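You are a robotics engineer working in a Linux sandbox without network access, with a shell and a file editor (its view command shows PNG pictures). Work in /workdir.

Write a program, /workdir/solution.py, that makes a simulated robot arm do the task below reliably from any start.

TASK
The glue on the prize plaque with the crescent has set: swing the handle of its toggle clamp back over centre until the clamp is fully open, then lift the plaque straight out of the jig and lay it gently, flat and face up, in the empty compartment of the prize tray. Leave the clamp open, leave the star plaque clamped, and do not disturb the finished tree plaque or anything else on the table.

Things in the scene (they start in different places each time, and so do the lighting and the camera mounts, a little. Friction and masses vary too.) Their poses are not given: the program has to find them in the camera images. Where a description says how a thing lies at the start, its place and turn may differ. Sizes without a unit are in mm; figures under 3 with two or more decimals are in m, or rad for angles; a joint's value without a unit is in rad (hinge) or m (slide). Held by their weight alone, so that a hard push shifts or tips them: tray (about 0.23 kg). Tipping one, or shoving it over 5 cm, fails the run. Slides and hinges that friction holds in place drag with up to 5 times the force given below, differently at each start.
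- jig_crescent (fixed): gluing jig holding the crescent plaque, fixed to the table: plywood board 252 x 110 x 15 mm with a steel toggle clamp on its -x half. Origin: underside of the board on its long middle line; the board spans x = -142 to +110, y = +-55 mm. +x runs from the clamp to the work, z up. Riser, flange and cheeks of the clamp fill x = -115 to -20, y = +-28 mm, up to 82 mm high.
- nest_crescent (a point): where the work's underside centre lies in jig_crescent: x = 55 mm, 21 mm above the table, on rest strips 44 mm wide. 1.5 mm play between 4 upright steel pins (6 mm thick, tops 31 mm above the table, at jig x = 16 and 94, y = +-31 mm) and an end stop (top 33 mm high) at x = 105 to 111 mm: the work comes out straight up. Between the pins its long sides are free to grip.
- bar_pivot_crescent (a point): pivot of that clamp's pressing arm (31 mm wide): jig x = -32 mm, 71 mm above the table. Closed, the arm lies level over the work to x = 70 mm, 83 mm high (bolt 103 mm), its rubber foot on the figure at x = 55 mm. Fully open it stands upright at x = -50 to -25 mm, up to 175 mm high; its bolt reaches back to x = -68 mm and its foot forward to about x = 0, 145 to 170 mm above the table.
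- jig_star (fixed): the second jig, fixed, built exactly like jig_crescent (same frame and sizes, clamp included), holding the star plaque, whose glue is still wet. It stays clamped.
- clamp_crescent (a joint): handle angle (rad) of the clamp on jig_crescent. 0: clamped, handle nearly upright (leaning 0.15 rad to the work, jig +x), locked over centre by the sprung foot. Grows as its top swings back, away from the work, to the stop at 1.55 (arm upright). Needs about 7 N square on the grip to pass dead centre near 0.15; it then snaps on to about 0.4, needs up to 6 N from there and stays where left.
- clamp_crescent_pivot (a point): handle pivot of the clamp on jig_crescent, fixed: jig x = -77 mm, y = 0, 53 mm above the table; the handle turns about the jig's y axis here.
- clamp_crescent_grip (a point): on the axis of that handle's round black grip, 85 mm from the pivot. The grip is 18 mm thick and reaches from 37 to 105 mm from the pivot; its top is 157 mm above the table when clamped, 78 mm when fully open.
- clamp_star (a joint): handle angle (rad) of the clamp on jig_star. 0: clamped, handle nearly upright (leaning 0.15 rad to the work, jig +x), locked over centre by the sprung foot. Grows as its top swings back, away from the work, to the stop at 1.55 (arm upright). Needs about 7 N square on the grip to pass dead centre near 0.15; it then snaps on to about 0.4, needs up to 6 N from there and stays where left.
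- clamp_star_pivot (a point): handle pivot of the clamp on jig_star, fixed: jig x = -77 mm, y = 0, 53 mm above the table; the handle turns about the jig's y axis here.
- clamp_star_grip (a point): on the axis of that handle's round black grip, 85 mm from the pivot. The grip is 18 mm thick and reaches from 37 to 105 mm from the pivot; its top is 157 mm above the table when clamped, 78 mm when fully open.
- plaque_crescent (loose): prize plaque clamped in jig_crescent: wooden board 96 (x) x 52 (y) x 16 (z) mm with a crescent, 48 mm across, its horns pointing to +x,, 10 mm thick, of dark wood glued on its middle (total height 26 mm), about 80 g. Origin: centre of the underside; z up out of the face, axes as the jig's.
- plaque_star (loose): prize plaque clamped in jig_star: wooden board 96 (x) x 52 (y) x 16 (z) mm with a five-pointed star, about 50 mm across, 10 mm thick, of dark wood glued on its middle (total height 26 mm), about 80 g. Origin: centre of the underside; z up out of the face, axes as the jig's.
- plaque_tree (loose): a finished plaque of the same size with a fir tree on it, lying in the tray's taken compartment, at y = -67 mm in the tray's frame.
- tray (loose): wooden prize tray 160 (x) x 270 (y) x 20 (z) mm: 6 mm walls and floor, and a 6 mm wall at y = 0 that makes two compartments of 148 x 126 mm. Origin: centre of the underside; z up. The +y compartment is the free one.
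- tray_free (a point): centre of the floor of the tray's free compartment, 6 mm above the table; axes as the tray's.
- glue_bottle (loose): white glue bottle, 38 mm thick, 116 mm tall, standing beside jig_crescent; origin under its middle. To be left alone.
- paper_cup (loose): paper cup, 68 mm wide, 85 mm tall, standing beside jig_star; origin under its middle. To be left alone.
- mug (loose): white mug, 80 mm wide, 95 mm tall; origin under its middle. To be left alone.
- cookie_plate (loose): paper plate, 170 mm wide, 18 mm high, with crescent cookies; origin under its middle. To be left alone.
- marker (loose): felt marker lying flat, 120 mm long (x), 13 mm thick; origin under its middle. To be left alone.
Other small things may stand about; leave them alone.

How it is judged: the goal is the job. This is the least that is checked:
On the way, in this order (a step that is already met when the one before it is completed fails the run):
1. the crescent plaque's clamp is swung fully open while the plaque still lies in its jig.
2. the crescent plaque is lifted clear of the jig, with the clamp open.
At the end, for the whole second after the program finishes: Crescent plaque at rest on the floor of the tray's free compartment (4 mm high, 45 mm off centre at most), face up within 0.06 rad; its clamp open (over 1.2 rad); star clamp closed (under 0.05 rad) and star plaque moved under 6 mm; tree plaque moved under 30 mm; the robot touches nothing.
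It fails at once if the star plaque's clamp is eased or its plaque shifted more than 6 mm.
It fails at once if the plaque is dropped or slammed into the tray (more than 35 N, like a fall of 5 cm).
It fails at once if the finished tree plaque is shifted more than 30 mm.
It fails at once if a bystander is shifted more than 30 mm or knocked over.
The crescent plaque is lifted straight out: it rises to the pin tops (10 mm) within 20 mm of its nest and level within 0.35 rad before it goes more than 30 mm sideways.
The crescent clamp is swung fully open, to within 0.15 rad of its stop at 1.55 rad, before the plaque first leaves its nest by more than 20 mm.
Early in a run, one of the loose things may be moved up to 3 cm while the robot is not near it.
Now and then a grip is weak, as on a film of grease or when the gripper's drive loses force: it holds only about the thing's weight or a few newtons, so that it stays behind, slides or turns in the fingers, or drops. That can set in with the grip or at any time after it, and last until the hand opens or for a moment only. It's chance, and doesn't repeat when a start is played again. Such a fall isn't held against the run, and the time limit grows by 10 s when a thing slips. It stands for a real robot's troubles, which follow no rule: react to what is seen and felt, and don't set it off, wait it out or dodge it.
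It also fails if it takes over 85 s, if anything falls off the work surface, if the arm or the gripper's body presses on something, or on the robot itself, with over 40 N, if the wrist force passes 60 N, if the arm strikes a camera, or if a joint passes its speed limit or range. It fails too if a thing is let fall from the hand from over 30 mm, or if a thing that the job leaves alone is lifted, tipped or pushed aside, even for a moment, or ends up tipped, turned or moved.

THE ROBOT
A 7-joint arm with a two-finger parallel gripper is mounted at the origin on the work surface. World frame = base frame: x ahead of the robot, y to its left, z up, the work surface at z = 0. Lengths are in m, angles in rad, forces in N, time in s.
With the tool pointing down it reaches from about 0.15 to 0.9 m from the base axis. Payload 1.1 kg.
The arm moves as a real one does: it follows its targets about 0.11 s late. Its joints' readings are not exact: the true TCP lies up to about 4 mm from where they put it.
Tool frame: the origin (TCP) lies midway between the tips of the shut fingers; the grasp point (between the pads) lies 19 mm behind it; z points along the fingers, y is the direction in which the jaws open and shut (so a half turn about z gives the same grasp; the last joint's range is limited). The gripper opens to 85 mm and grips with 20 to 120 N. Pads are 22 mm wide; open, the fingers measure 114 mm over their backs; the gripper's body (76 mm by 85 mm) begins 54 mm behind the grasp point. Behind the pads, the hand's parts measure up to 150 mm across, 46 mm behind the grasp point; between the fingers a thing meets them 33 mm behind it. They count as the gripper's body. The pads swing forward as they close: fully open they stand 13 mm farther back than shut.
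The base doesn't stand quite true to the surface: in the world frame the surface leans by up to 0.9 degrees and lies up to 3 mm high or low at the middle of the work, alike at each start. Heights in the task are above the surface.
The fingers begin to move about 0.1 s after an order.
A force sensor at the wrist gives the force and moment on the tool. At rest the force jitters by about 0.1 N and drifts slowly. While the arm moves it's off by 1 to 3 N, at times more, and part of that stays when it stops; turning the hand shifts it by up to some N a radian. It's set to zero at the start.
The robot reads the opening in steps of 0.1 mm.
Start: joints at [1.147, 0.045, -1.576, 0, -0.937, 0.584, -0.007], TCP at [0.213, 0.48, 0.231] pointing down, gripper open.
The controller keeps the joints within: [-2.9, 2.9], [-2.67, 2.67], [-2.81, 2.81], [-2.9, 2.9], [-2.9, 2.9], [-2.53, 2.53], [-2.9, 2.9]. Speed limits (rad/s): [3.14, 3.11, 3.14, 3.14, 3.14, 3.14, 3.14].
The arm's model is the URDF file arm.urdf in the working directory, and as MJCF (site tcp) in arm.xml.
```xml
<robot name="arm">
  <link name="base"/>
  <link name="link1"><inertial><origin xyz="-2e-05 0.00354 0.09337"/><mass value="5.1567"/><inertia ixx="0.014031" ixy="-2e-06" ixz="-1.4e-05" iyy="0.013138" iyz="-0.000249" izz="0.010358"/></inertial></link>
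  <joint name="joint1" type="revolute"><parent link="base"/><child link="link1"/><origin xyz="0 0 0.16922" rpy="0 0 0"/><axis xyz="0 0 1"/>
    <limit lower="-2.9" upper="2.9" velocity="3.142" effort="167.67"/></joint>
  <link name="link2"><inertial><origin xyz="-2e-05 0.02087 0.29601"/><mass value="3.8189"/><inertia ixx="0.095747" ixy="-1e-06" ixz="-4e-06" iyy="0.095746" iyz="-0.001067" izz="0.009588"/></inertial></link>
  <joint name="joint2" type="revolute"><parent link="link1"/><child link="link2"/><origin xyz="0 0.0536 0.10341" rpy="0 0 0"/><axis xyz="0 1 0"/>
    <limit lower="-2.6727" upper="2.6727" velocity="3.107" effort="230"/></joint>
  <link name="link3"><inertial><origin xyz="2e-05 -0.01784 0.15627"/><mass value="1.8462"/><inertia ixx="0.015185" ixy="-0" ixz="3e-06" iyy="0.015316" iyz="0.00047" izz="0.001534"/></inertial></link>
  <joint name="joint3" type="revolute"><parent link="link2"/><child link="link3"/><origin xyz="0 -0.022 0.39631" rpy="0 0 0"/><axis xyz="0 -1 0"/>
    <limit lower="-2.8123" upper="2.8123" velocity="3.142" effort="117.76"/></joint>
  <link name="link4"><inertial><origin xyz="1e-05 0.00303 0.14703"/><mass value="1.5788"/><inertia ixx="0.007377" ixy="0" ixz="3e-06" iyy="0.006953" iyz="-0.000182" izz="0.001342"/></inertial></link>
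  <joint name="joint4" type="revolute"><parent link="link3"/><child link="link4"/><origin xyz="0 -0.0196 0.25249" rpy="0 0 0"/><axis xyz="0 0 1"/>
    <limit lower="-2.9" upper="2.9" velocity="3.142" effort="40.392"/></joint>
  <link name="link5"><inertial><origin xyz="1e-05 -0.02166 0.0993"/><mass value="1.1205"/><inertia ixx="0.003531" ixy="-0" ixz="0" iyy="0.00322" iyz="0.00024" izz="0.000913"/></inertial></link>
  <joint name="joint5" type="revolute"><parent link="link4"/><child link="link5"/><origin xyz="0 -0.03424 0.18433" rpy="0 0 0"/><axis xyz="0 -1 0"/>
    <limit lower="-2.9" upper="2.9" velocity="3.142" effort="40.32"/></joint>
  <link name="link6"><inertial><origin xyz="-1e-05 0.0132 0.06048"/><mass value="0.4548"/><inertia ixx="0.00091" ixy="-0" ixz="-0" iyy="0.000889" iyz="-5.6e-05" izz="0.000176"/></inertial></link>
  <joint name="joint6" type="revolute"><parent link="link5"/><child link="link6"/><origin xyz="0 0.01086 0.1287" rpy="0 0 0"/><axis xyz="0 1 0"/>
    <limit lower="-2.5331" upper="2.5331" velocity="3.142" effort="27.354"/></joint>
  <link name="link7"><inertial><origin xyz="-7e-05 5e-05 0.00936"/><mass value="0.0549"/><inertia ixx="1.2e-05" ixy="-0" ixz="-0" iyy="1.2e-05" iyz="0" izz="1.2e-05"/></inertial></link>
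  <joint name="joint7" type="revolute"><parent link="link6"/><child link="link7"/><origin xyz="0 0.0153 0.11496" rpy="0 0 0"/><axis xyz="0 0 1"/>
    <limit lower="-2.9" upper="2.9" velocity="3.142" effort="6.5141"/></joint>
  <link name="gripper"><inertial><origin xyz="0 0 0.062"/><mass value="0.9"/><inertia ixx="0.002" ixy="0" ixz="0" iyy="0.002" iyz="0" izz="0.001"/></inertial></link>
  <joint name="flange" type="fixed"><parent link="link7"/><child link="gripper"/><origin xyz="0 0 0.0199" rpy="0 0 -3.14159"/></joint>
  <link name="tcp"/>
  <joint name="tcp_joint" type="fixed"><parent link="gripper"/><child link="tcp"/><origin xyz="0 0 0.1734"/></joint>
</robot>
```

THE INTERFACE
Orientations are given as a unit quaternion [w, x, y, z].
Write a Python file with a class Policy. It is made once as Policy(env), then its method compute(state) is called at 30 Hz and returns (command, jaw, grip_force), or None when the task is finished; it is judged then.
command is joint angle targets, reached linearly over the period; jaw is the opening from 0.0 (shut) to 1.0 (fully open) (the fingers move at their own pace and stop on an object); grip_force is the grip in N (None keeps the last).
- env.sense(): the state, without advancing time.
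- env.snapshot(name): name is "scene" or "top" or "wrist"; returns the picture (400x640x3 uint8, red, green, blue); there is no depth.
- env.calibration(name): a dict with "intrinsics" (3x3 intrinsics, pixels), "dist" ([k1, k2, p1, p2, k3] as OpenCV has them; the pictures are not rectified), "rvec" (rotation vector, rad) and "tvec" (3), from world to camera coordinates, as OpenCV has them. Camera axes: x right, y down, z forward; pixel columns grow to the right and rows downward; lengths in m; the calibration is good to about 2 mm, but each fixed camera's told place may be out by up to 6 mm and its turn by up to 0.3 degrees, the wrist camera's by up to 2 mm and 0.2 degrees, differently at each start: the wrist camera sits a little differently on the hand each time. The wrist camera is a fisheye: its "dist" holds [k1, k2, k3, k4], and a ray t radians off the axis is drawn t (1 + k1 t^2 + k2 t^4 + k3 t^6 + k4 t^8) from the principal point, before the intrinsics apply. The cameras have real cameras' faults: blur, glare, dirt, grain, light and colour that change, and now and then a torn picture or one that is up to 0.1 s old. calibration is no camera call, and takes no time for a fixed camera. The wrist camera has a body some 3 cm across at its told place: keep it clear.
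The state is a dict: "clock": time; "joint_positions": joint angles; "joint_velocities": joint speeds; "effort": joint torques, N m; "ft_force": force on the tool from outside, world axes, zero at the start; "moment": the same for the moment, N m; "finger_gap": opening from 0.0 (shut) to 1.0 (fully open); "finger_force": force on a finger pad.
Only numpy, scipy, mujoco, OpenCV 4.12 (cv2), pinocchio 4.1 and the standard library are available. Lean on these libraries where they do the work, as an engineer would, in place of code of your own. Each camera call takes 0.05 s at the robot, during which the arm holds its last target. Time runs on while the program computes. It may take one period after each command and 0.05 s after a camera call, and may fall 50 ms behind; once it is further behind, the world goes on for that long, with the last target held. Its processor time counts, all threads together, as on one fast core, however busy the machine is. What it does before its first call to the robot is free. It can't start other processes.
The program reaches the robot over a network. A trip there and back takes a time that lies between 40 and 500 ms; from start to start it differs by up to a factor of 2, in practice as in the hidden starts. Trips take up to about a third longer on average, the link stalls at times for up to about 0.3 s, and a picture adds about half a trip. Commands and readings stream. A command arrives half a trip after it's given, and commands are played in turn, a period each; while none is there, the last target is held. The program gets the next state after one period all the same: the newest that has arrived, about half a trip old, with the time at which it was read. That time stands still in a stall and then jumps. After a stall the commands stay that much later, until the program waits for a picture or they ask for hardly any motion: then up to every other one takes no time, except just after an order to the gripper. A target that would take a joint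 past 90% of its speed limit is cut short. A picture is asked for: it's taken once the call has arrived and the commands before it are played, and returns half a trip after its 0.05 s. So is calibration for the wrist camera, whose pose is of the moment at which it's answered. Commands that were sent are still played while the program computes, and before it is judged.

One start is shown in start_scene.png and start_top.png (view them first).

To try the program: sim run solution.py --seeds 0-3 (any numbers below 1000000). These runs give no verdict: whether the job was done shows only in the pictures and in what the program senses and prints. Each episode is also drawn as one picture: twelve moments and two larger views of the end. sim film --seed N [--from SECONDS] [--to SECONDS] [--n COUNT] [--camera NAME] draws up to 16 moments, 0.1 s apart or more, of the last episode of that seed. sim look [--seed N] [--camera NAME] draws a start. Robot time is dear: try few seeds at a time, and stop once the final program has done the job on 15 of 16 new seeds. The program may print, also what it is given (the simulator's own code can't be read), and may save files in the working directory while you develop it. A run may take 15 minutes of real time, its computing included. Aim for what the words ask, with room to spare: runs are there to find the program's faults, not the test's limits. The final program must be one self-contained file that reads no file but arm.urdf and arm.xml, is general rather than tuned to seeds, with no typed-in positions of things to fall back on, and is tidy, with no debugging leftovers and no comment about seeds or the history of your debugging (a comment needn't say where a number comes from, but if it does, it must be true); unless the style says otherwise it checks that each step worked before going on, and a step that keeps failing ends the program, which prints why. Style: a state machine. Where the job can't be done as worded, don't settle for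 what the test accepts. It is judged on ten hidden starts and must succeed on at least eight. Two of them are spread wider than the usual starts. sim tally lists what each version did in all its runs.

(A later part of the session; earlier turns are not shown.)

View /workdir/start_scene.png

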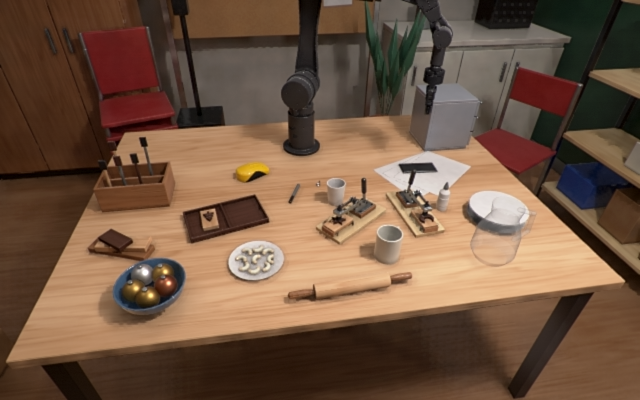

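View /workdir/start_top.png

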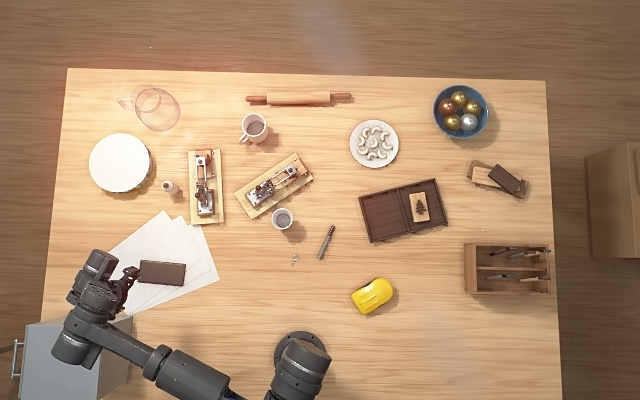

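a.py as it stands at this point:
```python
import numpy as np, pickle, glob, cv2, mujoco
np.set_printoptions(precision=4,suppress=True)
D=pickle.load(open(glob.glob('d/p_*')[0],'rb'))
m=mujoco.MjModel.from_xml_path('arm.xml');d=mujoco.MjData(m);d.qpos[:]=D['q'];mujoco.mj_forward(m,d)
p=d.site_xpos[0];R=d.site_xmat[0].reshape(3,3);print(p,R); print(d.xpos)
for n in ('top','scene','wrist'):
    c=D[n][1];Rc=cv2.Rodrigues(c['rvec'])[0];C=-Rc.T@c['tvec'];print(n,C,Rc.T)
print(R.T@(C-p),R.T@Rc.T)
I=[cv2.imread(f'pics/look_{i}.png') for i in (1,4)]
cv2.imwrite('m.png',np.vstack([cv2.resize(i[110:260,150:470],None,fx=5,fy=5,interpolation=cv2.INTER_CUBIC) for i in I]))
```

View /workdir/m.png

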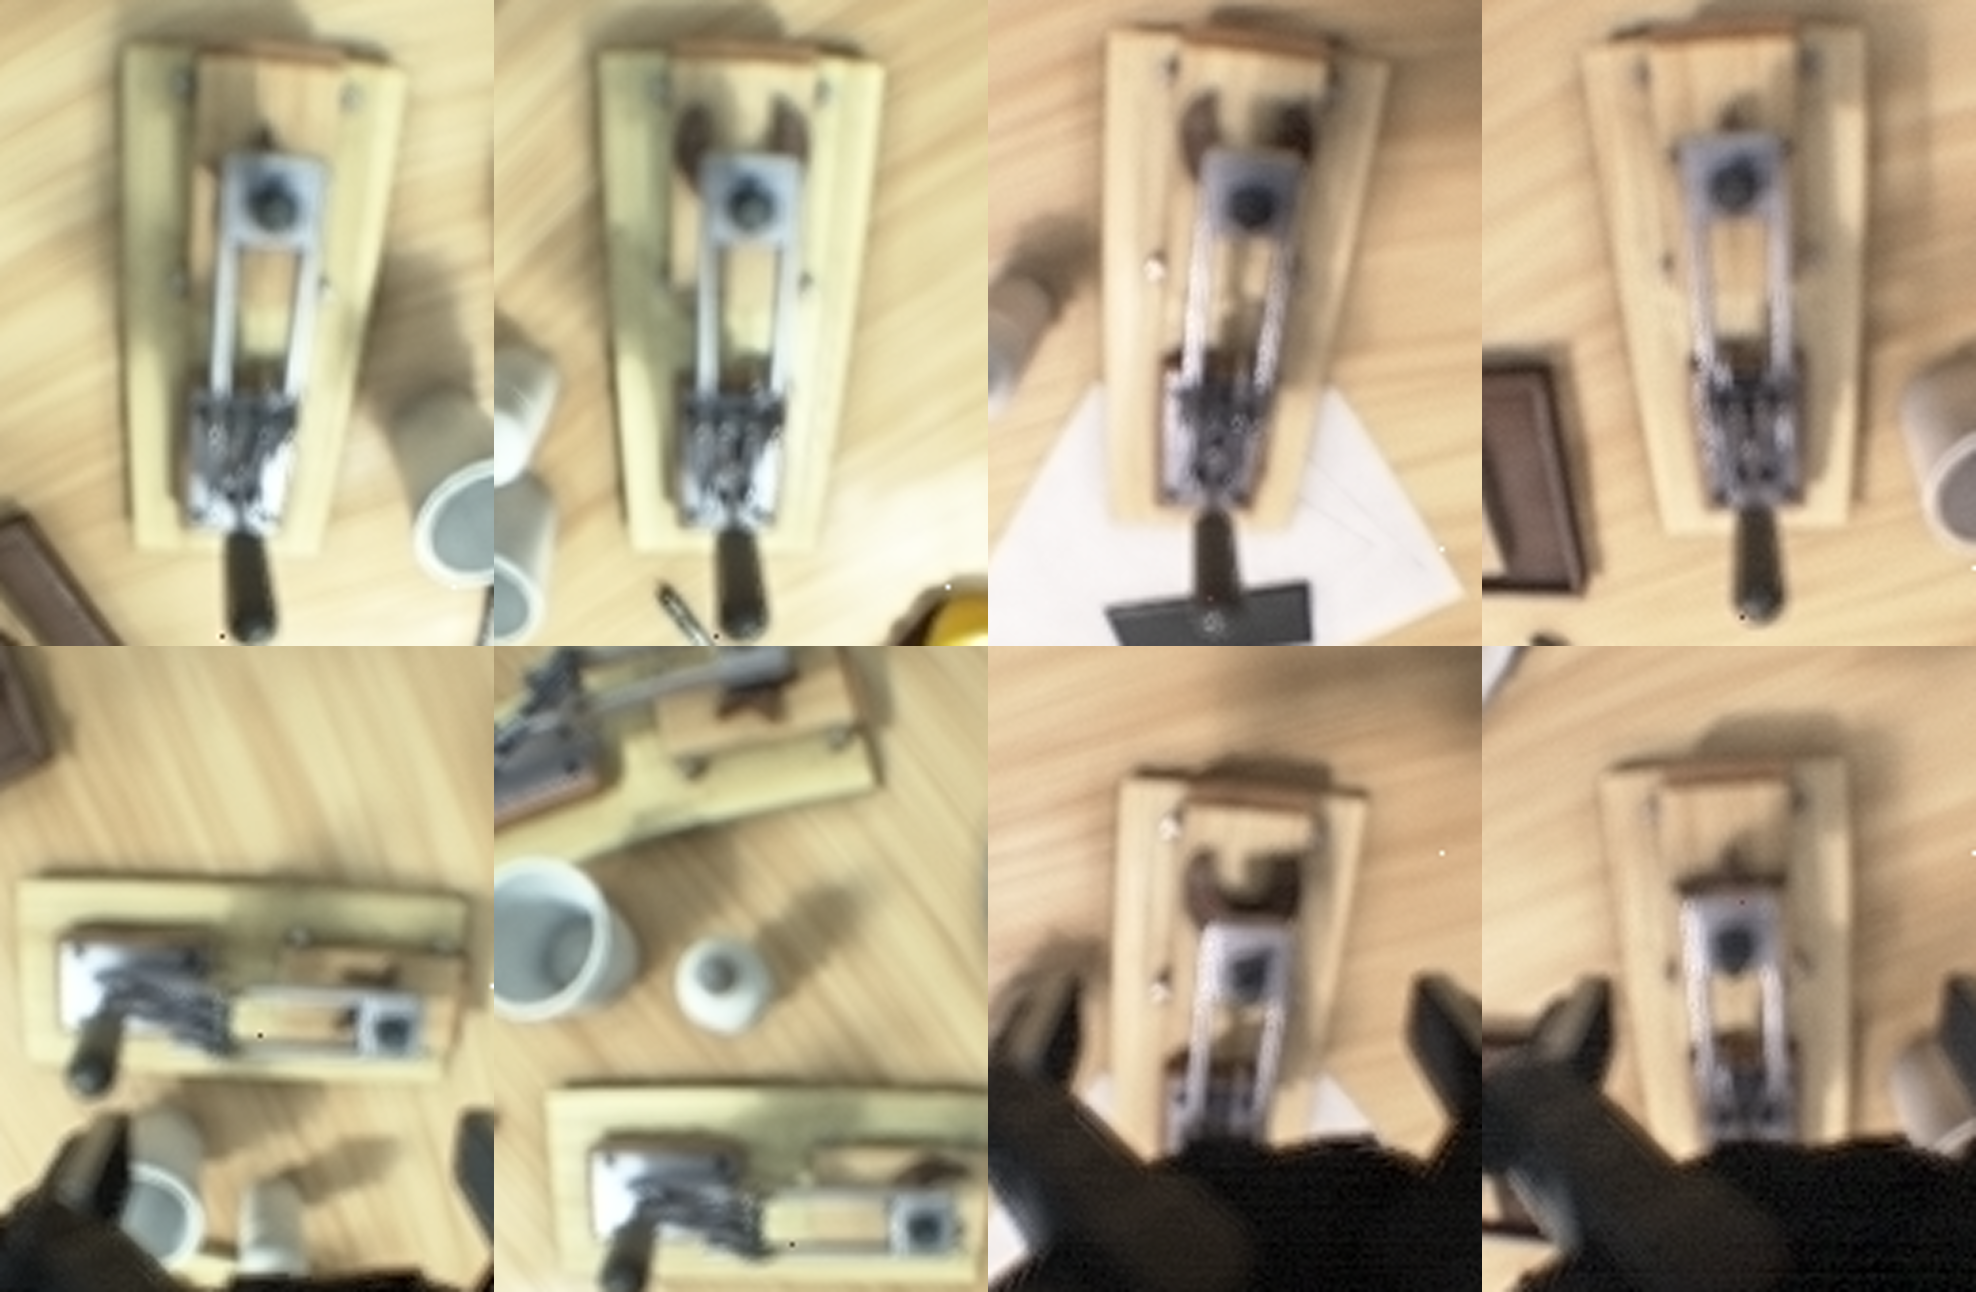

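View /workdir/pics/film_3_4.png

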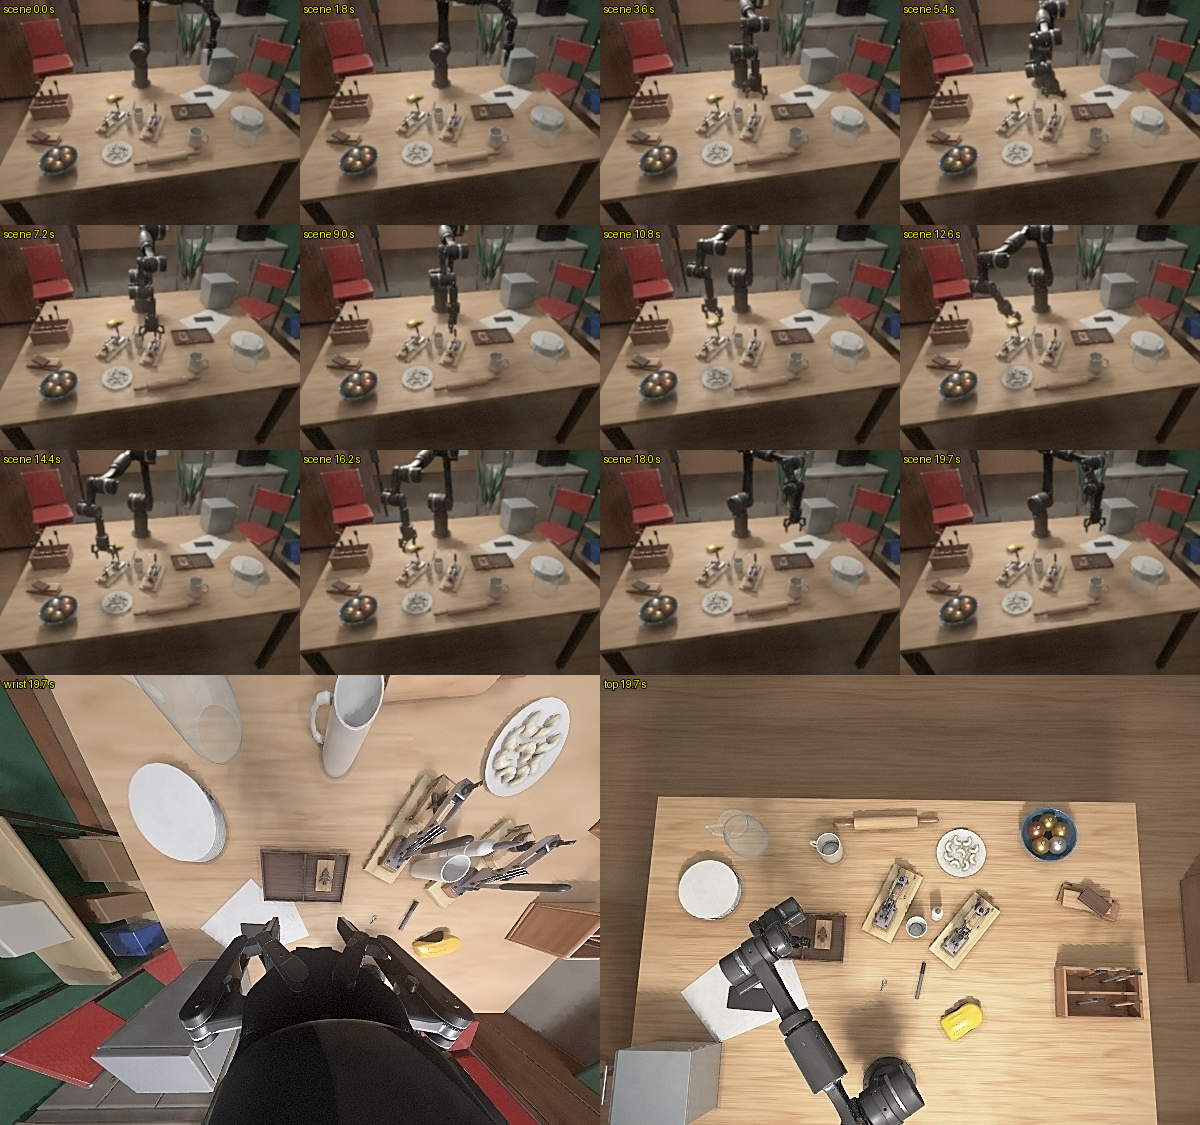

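```bash
cd /workdir; cat > vis.py <<'E'
"""Unclamp the crescent plaque, lift it out of its jig and lay it in the prize tray.

Things are found roughly by template search, then exactly by aligning ray-cast models of them
with wrist-camera pictures. The job itself is the state machine in `Policy`.
Units are m, rad, N and s, except in shape descriptions, which are in mm.
"""
from collections import deque, namedtuple

import cv2
import mujoco
import numpy as np
from scipy.spatial.transform import Rotation

cv2.setNumThreads(1)

MM = 1e-3
DT = 1 / 30
UP = np.array([0.0, 0.0, 1.0])

# Geometry from the task description, in the jig's or the tray's frame.
HANDLE_PIVOT = np.array([-77, 0, 53]) * MM
HANDLE_LEAN = 0.15
HANDLE_STOP = 1.55
HANDLE_RADIUS = 9 * MM
NEST = np.array([55, 0, 21]) * MM
TRAY_FREE = np.array([0, 66, 6]) * MM
PLAQUE_WIDTH = 52 * MM


# ---------------------------------------------------------------- poses and pictures

class Pose:
    """Rigid transform from a thing's own frame to the world."""

    def __init__(self, position, rotation):
        self.p = np.asarray(position, float)
        self.R = rotation

    @classmethod
    def upright(cls, position, yaw):
        return cls(position, Rotation.from_rotvec(yaw * UP).as_matrix())

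    @property
    def yaw(self):
        return np.arctan2(self.R[1, 0], self.R[0, 0])

    @property
    def tilt(self):
        return np.arccos(np.clip(self.R[2, 2], -1, 1))

    def to_world(self, points):
        return np.asarray(points) @ self.R.T + self.p

    def to_local(self, points):
        return (np.asarray(points) - self.p) @ self.R


class View:
    """A picture with its camera model."""

    HAND_ROW = 222  # the hand fills wrist pictures from this row down

    def __init__(self, image, calibration, on_wrist):
        self.on_wrist = on_wrist
        self.K = np.asarray(calibration["intrinsics"], float)
        self.dist = np.asarray(calibration["dist"], float)
        to_camera = cv2.Rodrigues(np.asarray(calibration["rvec"], float))[0]
        self.camera = Pose(-to_camera.T @ calibration["tvec"], to_camera.T)
        self.log_image = np.log((image.astype(np.float32) + 20) / 150)
        self.usable = np.ones(image.shape[:2], np.uint8)
        if on_wrist:
            self.usable[self.HAND_ROW:] = 0

    def project(self, points):
        """Pixels of world points."""
        local = self.camera.to_local(points)
        if self.on_wrist:
            radius = np.hypot(local[..., :1], local[..., 1:2]) + 1e-12
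            angle = np.arctan2(radius, local[..., 2:])
            xy = local[..., :2] / radius * angle * np.polyval([*self.dist[::-1], 1], angle ** 2)
        else:
            xy = local[..., :2] / local[..., 2:]
            xy = xy * np.polyval([*self.dist[[4, 1, 0]], 1], (xy ** 2).sum(-1, keepdims=True))
        return xy @ self.K[:2, :2].T + self.K[:2, 2]

    def rays(self, pixels):
        """World unit vectors through an (n, 2) array of pixels."""
        undistort = cv2.fisheye.undistortPoints if self.on_wrist else cv2.undistortPoints
        xy = undistort(pixels.reshape(-1, 1, 2), self.K, self.dist).reshape(-1, 2)
        rays = np.c_[xy, np.ones(len(xy))]
        return rays / np.linalg.norm(rays, axis=1, keepdims=True) @ self.camera.R.T


def blur(image, sigma):
    return cv2.GaussianBlur(image, (0, 0), sigma)


# ---------------------------------------------------------------- shape models (mm)

def prism(outline, z0, z1):
    return np.array([(x, y, z) for x, y in outline for z in (z0, z1)], float)


def box(x0, x1, y0, y1, z0, z1):
    return prism([(x0, y0), (x1, y0), (x1, y1), (x0, y1)], z0, z1)


def polar(radius, angle):
    return radius * np.array([np.cos(angle), np.sin(angle)])


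def post(x, y, radius, z0, z1):
    return prism([(x, y) + polar(radius, a) for a in np.arange(10) * np.pi / 5], z0, z1)


def swung(points, pivot, angle):
    """Points turned about the y axis through `pivot`; positive angles take +z towards -x."""
    return Rotation.from_rotvec([0, -angle, 0]).apply(points - pivot) + pivot


def plaque_parts(figure, origin=(0, 0, 0)):
    if figure == "crescent":
        steps = np.linspace(-1, 1, 9)
        outer = [polar(24, np.pi + 2.5 * s) for s in steps]
        inner = [polar(14, np.pi + 1.55 * s) + (20, 0) for s in steps]
        outlines = [outer[i:i + 2] + inner[i:i + 2] for i in range(8)]
    elif figure == "star":
        outlines = [[(0, 0), polar(11, a - np.pi / 5), polar(26, a), polar(11, a + np.pi / 5)]
                    for a in np.arange(5) * 2 * np.pi / 5]
    else:
        outlines = [[(26, 0), (-18, 18), (-18, -18)]]
    parts = [("plaque", box(-48, 48, -26, 26, 0, 16))]
    parts += [("figure", prism(outline, 16, 26)) for outline in outlines]
    return [(material, points + origin) for material, points in parts]


def jig_parts(clamp_open):
    parts = [("board", box(-142, 110, -55, 55, 0, 15)),
             ("stop", box(105, 111, -22, 22, 15, 33)),
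             ("riser", box(-115, -20, -28, 28, 15, 36)),
             ("flange", box(-111, -24, -24, 24, 36, 39)),
             ("linkage", box(-88, -24, -11, 11, 39, 64)),
             ("linkage", box(-44, -22, -17, 17, 60, 81))]
    parts += [("pin", post(x, y, 3, 15, 31)) for x in (16, 94) for y in (-31, 31)]
    bar = [("bar", box(-32, 68, 9.5, 14.5, 66, 80)),
           ("bar", box(-32, 68, -14.5, -9.5, 66, 80)),
           ("washer", box(41, 69, -15.5, 15.5, 80, 83)),
           ("bolt", post(55, 0, 7, 83, 89)),
           ("bolt", post(55, 0, 4, 55, 103)),
           ("rubber", post(55, 0, 8, 47, 57))]
    parts += [(material, swung(points, (-32, 0, 71), clamp_open * np.pi / 2))
              for material, points in bar]
    handle = [("linkage", box(-6, 6, -5, 5, 0, 37)),
              ("rubber", np.r_[post(0, 0, 9, 42, 100), post(0, 0, 4, 37, 105)])]
    angle = clamp_open * HANDLE_STOP - HANDLE_LEAN
    return parts + [(material, swung(points, 0, angle) + HANDLE_PIVOT / MM)
                    for material, points in handle]


def tray_parts():
    parts = [("floor", box(-80, 80, -135, 135, 0, 6))]
    parts += [("wall", box(-80, 80, y - 3, y + 3, 6, 20)) for y in (-132, 0, 132)]
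    return parts + [("wall", box(x - 3, x + 3, -135, 135, 6, 20)) for x in (-77, 77)]


class Shape:
    """A thing made of convex parts, each given as (material name, corner points)."""

    def __init__(self, parts):
        self.materials = ["background"] + sorted({material for material, _ in parts})
        self.labels = np.array([self.materials.index(material) for material, _ in parts] + [0])
        self.corners = np.concatenate([points for _, points in parts]) * MM
        spec = mujoco.MjSpec()
        for index, (_, points) in enumerate(parts):
            spec.add_mesh(name=str(index), uservert=(points * MM).ravel())
            spec.worldbody.add_geom(type=mujoco.mjtGeom.mjGEOM_MESH, meshname=str(index))
        self.model = spec.compile()
        self.data = mujoco.MjData(self.model)
        mujoco.mj_forward(self.model, self.data)

    def cast(self, origin, rays):
        """Material index and distance (negative for a miss) of each ray, in the shape's frame."""
        geoms, distances = np.empty(len(rays), np.int32), np.empty(len(rays))
        mujoco.mj_multiRay(self.model, self.data, origin, rays.ravel(), None, 1, -1,
                           geoms, distances, None, len(rays), 10.0)
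        return self.labels[geoms], distances


# ---------------------------------------------------------------- exact poses

class Patch:
    """The part of a view around a thing, to be compared with renderings of the thing.

    Each material's colour is solved for, and both sides are band-pass filtered,
    so the comparison does not depend on the lighting.
    """

    MARGIN = 10  # pixels

    def __init__(self, view, corners):
        self.view = view
        self.lens_blur = 1.1 if view.on_wrist else 0.6
        region = np.zeros_like(view.usable)
        outline = cv2.convexHull(view.project(corners).round().astype(np.int32))
        cv2.fillConvexPoly(region, outline, 1)
        cv2.polylines(region, [outline], True, 1, 2 * self.MARGIN if view.on_wrist else self.MARGIN)
        region &= view.usable
        x, y, width, height = cv2.boundingRect(region)
        self.mask = region[y:y + height, x:x + width] > 0
        self.image = view.log_image[y:y + height, x:x + width]
        rows, columns = np.nonzero(self.mask)
        dither = np.c_[(2 * rows + columns) % 5, (rows + 3 * columns + rows // 5) % 5] / 5 - 0.4
        self.rays = view.rays(np.c_[columns + x, rows + y] + dither)

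    def compare(self, shape, pose, scale):
        """Score (0 to 1) of the shape at the pose, and the normal equations for improving it."""
        def band(image):
            return blur(image, scale) - blur(image, 4 + scale)

        origin = self.view.camera.p
        labels, distances = shape.cast(pose.to_local(origin), self.rays @ pose.R)
        label_image = np.zeros(self.mask.shape, int)
        label_image[self.mask] = labels
        layers = np.eye(len(shape.materials), dtype=np.float32)[:, 1:][label_image]
        layers = band(blur(layers, self.lens_blur))
        basis, seen = layers[self.mask], band(self.image)[self.mask]

        weights = np.ones((len(seen), 1), np.float32)
        for _ in range(3):
            weighted = (basis * weights).T
            colours = np.linalg.solve(weighted @ basis + 0.05 * np.eye(len(weighted)), weighted @ seen)
            error = seen - basis @ colours
            spread = (error * weights).T @ error / weights.sum() + 0.006 ** 2 * np.eye(3)
            whiten = np.linalg.cholesky(np.linalg.inv(spread))
            error = error @ whiten
            weights = 1 / (1 + (error ** 2).sum(1, keepdims=True) / 12)
        score = 1 - (weights * error ** 2).sum() / (weights * (seen @ whiten) ** 2).sum()

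        # An edge moves with the nearer of the two surfaces that meet at it.
        depth = np.full(self.mask.shape, 9, np.float32)
        depth[self.mask] = np.where(distances > 0, distances, 9)
        depth = cv2.erode(depth, np.ones((5, 5)))[self.mask]
        points = origin + self.rays * np.minimum(depth, distances.max())[:, None]
        rendering = layers @ (colours @ whiten).astype(np.float32)
        d_row, d_column = (g[self.mask] for g in np.gradient(rendering, axis=(0, 1)))
        pixels = self.view.project(points)
        flows = [(self.view.project(points + axis * 1e-4) - pixels) / 1e-4 for axis in np.eye(3)]
        by_shift = -np.stack([d_column * f[:, :1] + d_row * f[:, 1:] for f in flows], -1)
        by_turn = np.cross((points - pose.p)[:, None], by_shift)
        jacobian = np.concatenate([by_shift, by_turn], -1)
        weighted = (jacobian * weights[..., None]).reshape(-1, 6).T
        self.dbg = (label_image, colours)
        return score, weighted @ jacobian.reshape(-1, 6), weighted @ error.ravel()


Fit = namedtuple("Fit", "pose score")
COARSE = (3, 3, 3, 2, 2, 1.2, 1.2, 0.7, 0.7)
FINE = (1.2, 0.7, 0.7, 0.7)
PIXELS_PER_SAMPLE = 150  # neighbouring pixels' errors are not independent


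def align(shape, views, pose, scales=COARSE, height_sigma=3 * MM, tilt_sigma=0.008):
    """Gauss-Newton fit of a shape to views; priors keep it upright and near its first height."""
    height = pose.p[2]
    prior = np.array([0.05, 0.05, height_sigma, tilt_sigma, tilt_sigma, 0.5]) ** -2
    score = 0.0
    for scale in scales:
        patches = [Patch(view, pose.to_world(shape.corners)) for view in views]
        scores, hessians, gradients = zip(*(patch.compare(shape, pose, scale) for patch in patches))
        pull = np.r_[0, 0, height - pose.p[2], np.cross(pose.R[:, 2], UP)]
        step = np.linalg.solve(sum(hessians) / PIXELS_PER_SAMPLE + np.diag(prior),
                               sum(gradients) / PIXELS_PER_SAMPLE + prior * pull)
        pose = Pose(pose.p + step[:3], Rotation.from_rotvec(step[3:]).as_matrix() @ pose.R)
        score = np.mean(scores)
    return Fit(pose, score)
E
cat > t.py <<'E'
from vis import *
import pickle,glob,time
np.set_printoptions(precision=3,suppress=True,linewidth=200)
S={f:Shape(jig_parts(False)+plaque_parts(f,NEST/MM)) for f in ('crescent','star')}
def show(v,sh,pose,size=(380,480)):
    P=Patch(v,pose.to_world(sh.corners));uv=v.project(pose.to_world(sh.corners));c=(uv.min(0)+uv.max(0))/2;k=min(np.array(size)/(np.ptp(uv,axis=0)+14))
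    X,Y=np.meshgrid((np.arange(size[0])-size[0]/2)/k+c[0],(np.arange(size[1])-size[1]/2)/k+c[1])
    im=np.clip(np.exp(cv2.remap(v.log_image,X.astype('f4'),Y.astype('f4'),cv2.INTER_CUBIC))*150-20,0,255).astype('u1')
    L=sh.cast(pose.to_local(v.camera.p),v.rays(np.c_[X.ravel(),Y.ravel()])@pose.R)[0].reshape(X.shape)
    im[(L!=np.roll(L,1,0))|(L!=np.roll(L,1,1))]=(255,0,0);return im[...,::-1]
if __name__=='__main__':
  T=[]
  for f in sorted(glob.glob('d/v_*')):
    D=pickle.load(open(f,'rb'))
    for k in (0,1):
        j=D['J'][k];p0=Pose.upright([j[0],j[1],0],j[2]);V=[View(v[1],v[2],True) for v in D['V'] if v[0]==k]
        print(j)
        for vs in [[View(*D['top'],False)]]+[[v] for v in V]+[V[:2],V]:
            t=time.process_time();F={n:align(S[n],vs,p0) for n in S};n=max(F,key=lambda n:F[n].score);r=F[n]
            print(n,r.pose.p*1e3,np.array(r.pose.yaw),r.pose.R[:2,2],np.array([F[n].score for n in F]),round((time.process_time()-t)/2,2))
        T.append(np.hstack([show(V[i],S[n],r.pose) for i in range(4)]+[show(View(*D['top'],False),S[n],r.pose)]))
  cv2.imwrite('m.png',np.vstack(T))
E
python -c "import mujoco;print(mujoco.__version__,mujoco.mj_multiRay.__doc__)"; OPENBLAS_NUM_THREADS=1 python t.py
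```

View /workdir/m.png

```text
3.10.0 mj_multiRay(m: mujoco._structs.MjModel, d: mujoco._structs.MjData, pnt: typing.Annotated[numpy.typing.NDArray[numpy.float64], "[3, 1]"], vec: typing.Annotated[numpy.typing.NDArray[numpy.float64], "[m, 1]"], geomgroup: typing.Annotated[numpy.typing.NDArray[numpy.uint8], "[6, 1]"] | None, flg_static: bool, bodyexclude: typing.SupportsInt | typing.SupportsIndex, geomid: typing.Annotated[numpy.typing.NDArray[numpy.int32], "[m, 1]", "flags.writeable"], dist: typing.Annotated[numpy.typing.NDArray[numpy.float64], "[m, 1]", "flags.writeable"], normal: typing.Annotated[numpy.typing.NDArray[numpy.float64], "[m, 1]", "flags.writeable"] | None, nray: typing.SupportsInt | typing.SupportsIndex, cutoff: typing.SupportsFloat | typing.SupportsIndex) -> None

Intersect multiple rays emanating from a single point, compute normals if given. Similar semantics to mj_ray, but vec, normal and dist are arrays. Geoms further than cutoff are ignored.

[ 0.608  0.    -0.393  0.661]
star [600.183  -2.008  -0.165] -0.44754379224975627 [0.    0.001] [0.718 0.722] 0.06
crescent [603.314  -4.036   0.156] -0.44603522022832703 [ 0.002 -0.   ] [0.621 0.619] 0.13
crescent [603.409  -3.938  -2.487] -0.4446212248191918 [ 0.001 -0.002] [0.542 0.539] 0.21
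star [604.404  -4.342  -1.547] -0.4418633667175447 [0.003 0.   ] [0.564 0.602] 0.08
star [604.616  -2.675  -1.741] -0.45148492739197543 [-0.     0.005] [0.587 0.59 ] 0.14
star [603.386  -4.04   -1.853] -0.4437144396046751 [ 0.003 -0.001] [0.578 0.579] 0.34
star [603.537  -4.084  -3.691] -0.4456308196018418 [0.002 0.002] [0.575 0.587] 0.56
[ 0.516 -0.252 -0.654  0.603]
star [ 507.965 -248.367   -0.228] -0.6848787838194356 [0.    0.001] [0.73  0.732] 0.07
star [ 511.941 -251.875   -0.862] -0.6757287118142731 [ 0.001 -0.003] [0.603 0.605] 0.13
crescent [ 512.19  -251.663   -4.607] -0.6719861653244853 [-0.001 -0.005] [0.497 0.495] 0.21
star [ 512.571 -251.444   -2.283] -0.6773789042649846 [ 0.003 -0.002] [0.559 0.559] 0.08
star [ 514.182 -250.823   -2.726] -0.6768877742779971 [0.    0.005] [0.574 0.576] 0.14
crescent [ 512.224 -251.847   -4.325] -0.6736918884523598 [ 0.001 -0.005] [0.55  0.549] 0.33
crescent [ 512.508 -251.805   -5.741] -0.6754411119439684 [-0.001 -0.002] [0.557 0.556] 0.54
[ 0.608 -0.336 -0.393  0.657]
star [ 602.749 -329.068   -0.459] -0.3290640139684012 [-0.001 -0.001] [0.717 0.727] 0.06
star [ 608.277 -329.325   -1.452] -0.32435975355229985 [ 0.001 -0.004] [0.594 0.6  ] 0.13
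star [ 608.226 -329.03    -5.161] -0.3196725165759153 [ 0.002 -0.004] [0.584 0.59 ] 0.21
star [ 608.458 -329.188   -2.043] -0.32078202760787244 [ 0.002 -0.003] [0.585 0.615] 0.09
star [ 610.165 -325.652   -2.003] -0.3280867728224371 [-0.003  0.003] [0.66  0.676] 0.14
star [ 608.361 -329.067   -4.972] -0.3214948641123984 [ 0.003 -0.006] [0.59  0.596] 0.35
star [ 608.491 -328.709   -6.259] -0.323280161769935 [-0.001 -0.003] [0.579 0.592] 0.59
[ 0.512  0.396 -0.262  0.515]
crescent [500.62  397.666   0.024] -0.3246876617929578 [-0.001 -0.001] [0.497 0.491] 0.07
star [499.535 398.692   0.467] -0.34687727560269593 [-0.    -0.004] [0.519 0.528] 0.15
crescent [507.218 396.111   0.725] -0.34692657675858385 [-0.002 -0.   ] [0.328 0.311] 0.22
crescent [506.778 396.212   1.798] -0.33828805578679666 [-0.004  0.001] [0.361 0.298] 0.09
star [500.695 400.812  -0.156] -0.3584996865805097 [-0.001  0.002] [0.461 0.502] 0.15
star [500.298 398.551  -2.717] -0.34633033715048195 [-0.003 -0.004] [0.379 0.458] 0.38
star [500.751 398.592  -3.865] -0.3464474298259457 [-0.002 -0.004] [0.38  0.416] 0.61
```

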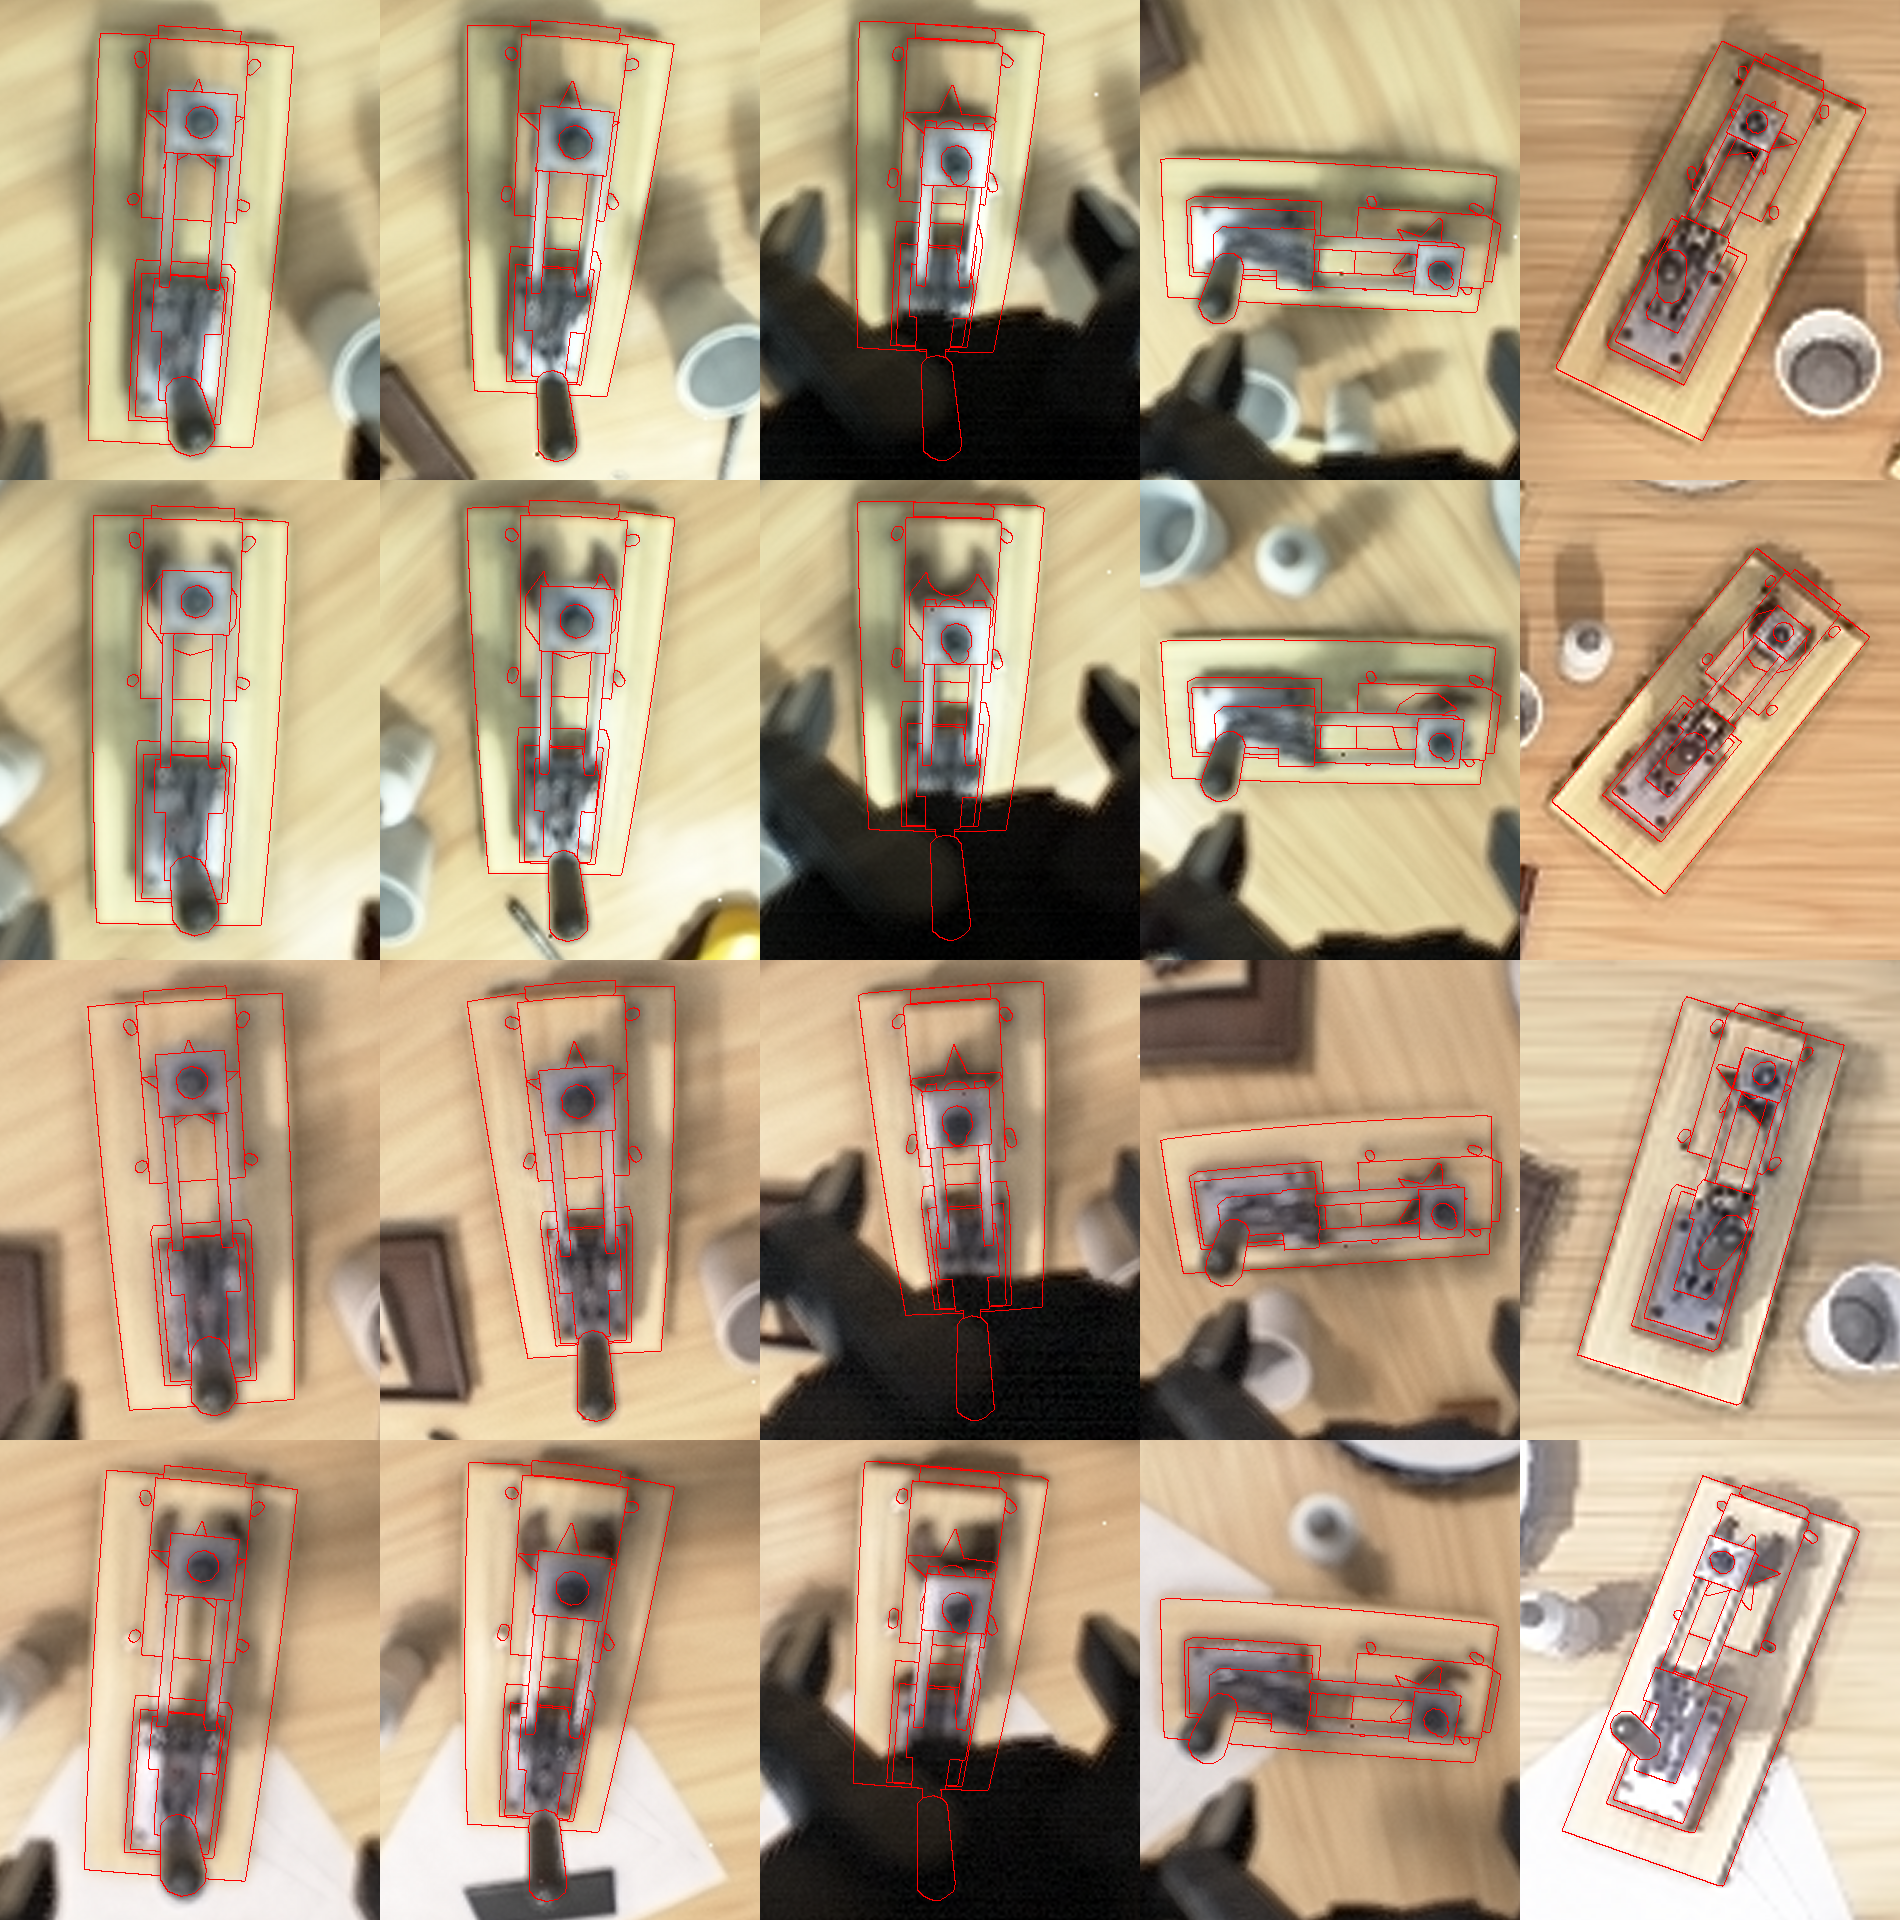

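```bash
cd /workdir; cat > opt.py <<'E'
import vis
from vis import *
import pickle,glob,time
P=dict(cx=11,ca=2.4,ir=14,ia=1.7,ix=28,so=26,si=11,sw=22,rh=36,fx0=-111,fx1=-24,fy=24,l0=-88,ly=11,lz=64,m0=-44,m1=-22,my=17,mz0=60,mz=81,bi=9.5,bo=14.5,bz0=66,bz=80,bx=68,w0=41,w1=69,wy=15.5,nr=7,nz=89,br=4,rr=8,hx=6,hy=5,h0=42,h1=100,lb=1.1)
def parts(p,fig):
    globals().update(p)
    if fig=='c':
        st=np.linspace(-1,1,9);o=[polar(24,np.pi+ca*s)+(cx,0) for s in st];i_=[polar(ir,np.pi+ia*s)+(ix,0) for s in st];O=[o[i:i+2]+i_[i:i+2] for i in range(8)]
    else: O=[[(0,0),polar(si,a-np.pi/5),polar(so,a),polar(si,a+np.pi/5)] for a in np.arange(5)*2*np.pi/5]
    A=[("plaque",box(-48,48,-26,26,0,16)+NEST/MM)]+[("figure",prism(o,16,26)+NEST/MM) for o in O]
    A+=[("board",box(-142,110,-55,55,0,15)),("stop",box(105,111,-sw,sw,15,33)),("riser",box(-115,-20,-28,28,15,rh)),("flange",box(fx0,fx1,-fy,fy,rh,rh+3)),("linkage",box(l0,-24,-ly,ly,rh+3,lz)),("linkage",box(m0,m1,-my,my,mz0,mz))]
    A+=[("pin",post(x,y,3,15,31)) for x in (16,94) for y in (-31,31)]
    A+=[("bar",box(-32,bx,bi,bo,bz0,bz)),("bar",box(-32,bx,-bo,-bi,bz0,bz)),("washer",box(w0,w1,-wy,wy,80,83)),("bolt",post(55,0,nr,83,nz)),("bolt",post(55,0,br,55,103)),("rubber",post(55,0,rr,47,57))]
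    H=[("linkage",box(-hx,hx,-hy,hy,0,37)),("rubber",np.r_[post(0,0,9,h0,h1),post(0,0,4,37,105)])]
    return A+[(m,swung(q,0,-.15)+HANDLE_PIVOT/MM) for m,q in H]
G=[]
for f,figs in zip(sorted(glob.glob('d/v_*')),('sc','sc')):
    D=pickle.load(open(f,'rb'))
    for k in (0,1):
        j=D['J'][k];G.append([figs[k],[View(v[1],v[2],True) for v in D['V'] if v[0]==k],Pose.upright([j[0],j[1],0],j[2])])
for it,h in enumerate([2,2,1,1,.5]):
    for g in G:
        S=Shape(parts(P,g[0]));g[2]=align(S,g[1],g[2],COARSE*2 if it==0 else FINE,tilt_sigma=.02).pose;g[3:]=[[Patch(v,g[2].to_world(S.corners)) for v in g[1]]];print(g[2].p,g[2].R[:2,2])
    def cost(p):
        S={f:Shape(parts(p,f)) for f in 'sc'};r=[]
        for g in G:
            for pa in g[3]: pa.lens_blur=p['lb'];r.append(pa.compare(S[g[0]],g[2],.7)[0])
        return np.mean(r)
    b=cost(P)
    for k in P:
        for sg in (1,-1):
            q=dict(P);q[k]=round(q[k]+sg*h*(.1 if k in('ca','ia','lb') else 1),2);c=cost(q)
            if c>b+5e-5: b=c;P=q;break
    print(b,P,flush=True)
E
OPENBLAS_NUM_THREADS=1 python opt.py
```

```text
[ 0.60348695 -0.00412206 -0.00364983] [0.00179643 0.00254073]
[ 0.51287526 -0.25185152 -0.00553457] [-0.0021701  -0.00334567]
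[ 0.60852061 -0.3285898  -0.00627777] [-0.00289822 -0.00447726]
[ 0.50009409  0.39939552 -0.00225714] [-0.01232903 -0.0013749 ]
0.6310562161505029 {'cx': 13, 'ca': 2.6, 'ir': 16, 'ia': 1.5, 'ix': 28, 'so': 26, 'si': 13, 'sw': 24, 'rh': 34, 'fx0': -109, 'fx1': -26, 'fy': 22, 'l0': -86, 'ly': 9, 'lz': 62, 'm0': -42, 'm1': -20, 'my': 15, 'mz0': 62, 'mz': 81, 'bi': 11.5, 'bo': 16.5, 'bz0': 66, 'bz': 80, 'bx': 66, 'w0': 41, 'w1': 71, 'wy': 13.5, 'nr': 7, 'nz': 91, 'br': 2, 'rr': 10, 'hx': 6, 'hy': 5, 'h0': 44, 'h1': 98, 'lb': 1.3}
[ 0.60298302 -0.00405323 -0.00406026] [-0.00076004  0.00020199]
[ 0.51240884 -0.25164175 -0.00611542] [-0.0060304  -0.00367841]
[ 0.60828914 -0.32859758 -0.00680994] [-0.00819029 -0.00279178]
[ 0.49960547  0.39969953 -0.00285596] [-0.01504806 -0.00706583]
Traceback (most recent call last):
  File "/workdir/opt.py", line 32, in <module>
    q=dict(P);q[k]=round(q[k]+sg*h*(.1 if k in('ca','ia','lb') else 1),2);c=cost(q)
                                                                            ~~~~^^^
  File "/workdir/opt.py", line 25, in cost
    S={f:Shape(parts(p,f)) for f in 'sc'};r=[]
         ~~~~~^^^^^^^^^^^^
  File "/workdir/vis.py", line 177, in __init__
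    self.model = spec.compile()
                 ~~~~~~~~~~~~^^
ValueError: Error: mesh '20' has collinear vertices, cannot compute convex hull. Consider using a thin capsule instead
Element name '20', id 20
```

```bash
cd /workdir; sed -i 's/    for k in P:/    for k in [k for k in P if k not in ("br","rr")]:/; s/\[2,2,1,1,.5\]/[2,2,1,1,1,.5]/; s/;c=cost(q)$/\n            try: c=cost(q)\n            except ValueError: continue/' opt.py; OPENBLAS_NUM_THREADS=1 python opt.py | tail -10
```

```text
[ 0.60260983 -0.00385476 -0.00362728] [ 0.00116925 -0.00118776]
[ 0.51196269 -0.25135751 -0.00591057] [-0.0056608 -0.0047767]
[ 0.60789392 -0.32848602 -0.00654452] [-0.00619009 -0.00427581]
[ 0.4989907   0.40000836 -0.00233995] [-0.01363799 -0.00851162]
0.6836437082758163 {'cx': 15, 'ca': 2.6, 'ir': 15, 'ia': 1.5, 'ix': 28, 'so': 26, 'si': 15, 'sw': 26, 'rh': 32, 'fx0': -108, 'fx1': -31, 'fy': 23, 'l0': -81, 'ly': 9, 'lz': 61, 'm0': -37, 'm1': -19, 'my': 13, 'mz0': 65, 'mz': 82, 'bi': 9.5, 'bo': 17.5, 'bz0': 69, 'bz': 81, 'bx': 68, 'w0': 42, 'w1': 71, 'wy': 14.5, 'nr': 7, 'nz': 93, 'br': 4, 'rr': 8, 'hx': 6, 'hy': 3, 'h0': 49, 'h1': 94, 'lb': 1.8}
[ 0.60261606 -0.00387835 -0.00370532] [ 0.00137942 -0.0006946 ]
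[ 0.51196971 -0.251368   -0.00596079] [-0.00563462 -0.00474449]
[ 0.6079061  -0.32849979 -0.00652209] [-0.00623415 -0.00409206]
[ 0.49900582  0.40000635 -0.00237073] [-0.01319829 -0.00798616]
0.6868186341842739 {'cx': 15, 'ca': 2.6, 'ir': 15, 'ia': 1.5, 'ix': 28, 'so': 26, 'si': 15, 'sw': 26.5, 'rh': 32, 'fx0': -108, 'fx1': -31, 'fy': 23.5, 'l0': -81, 'ly': 9, 'lz': 61, 'm0': -37, 'm1': -19, 'my': 13, 'mz0': 65, 'mz': 81.5, 'bi': 10.0, 'bo': 17.5, 'bz0': 69, 'bz': 81, 'bx': 67.5, 'w0': 42.5, 'w1': 71.5, 'wy': 14.0, 'nr': 7, 'nz': 93, 'br': 4, 'rr': 8, 'hx': 6, 'hy': 3, 'h0': 49, 'h1': 94, 'lb': 1.85}
```

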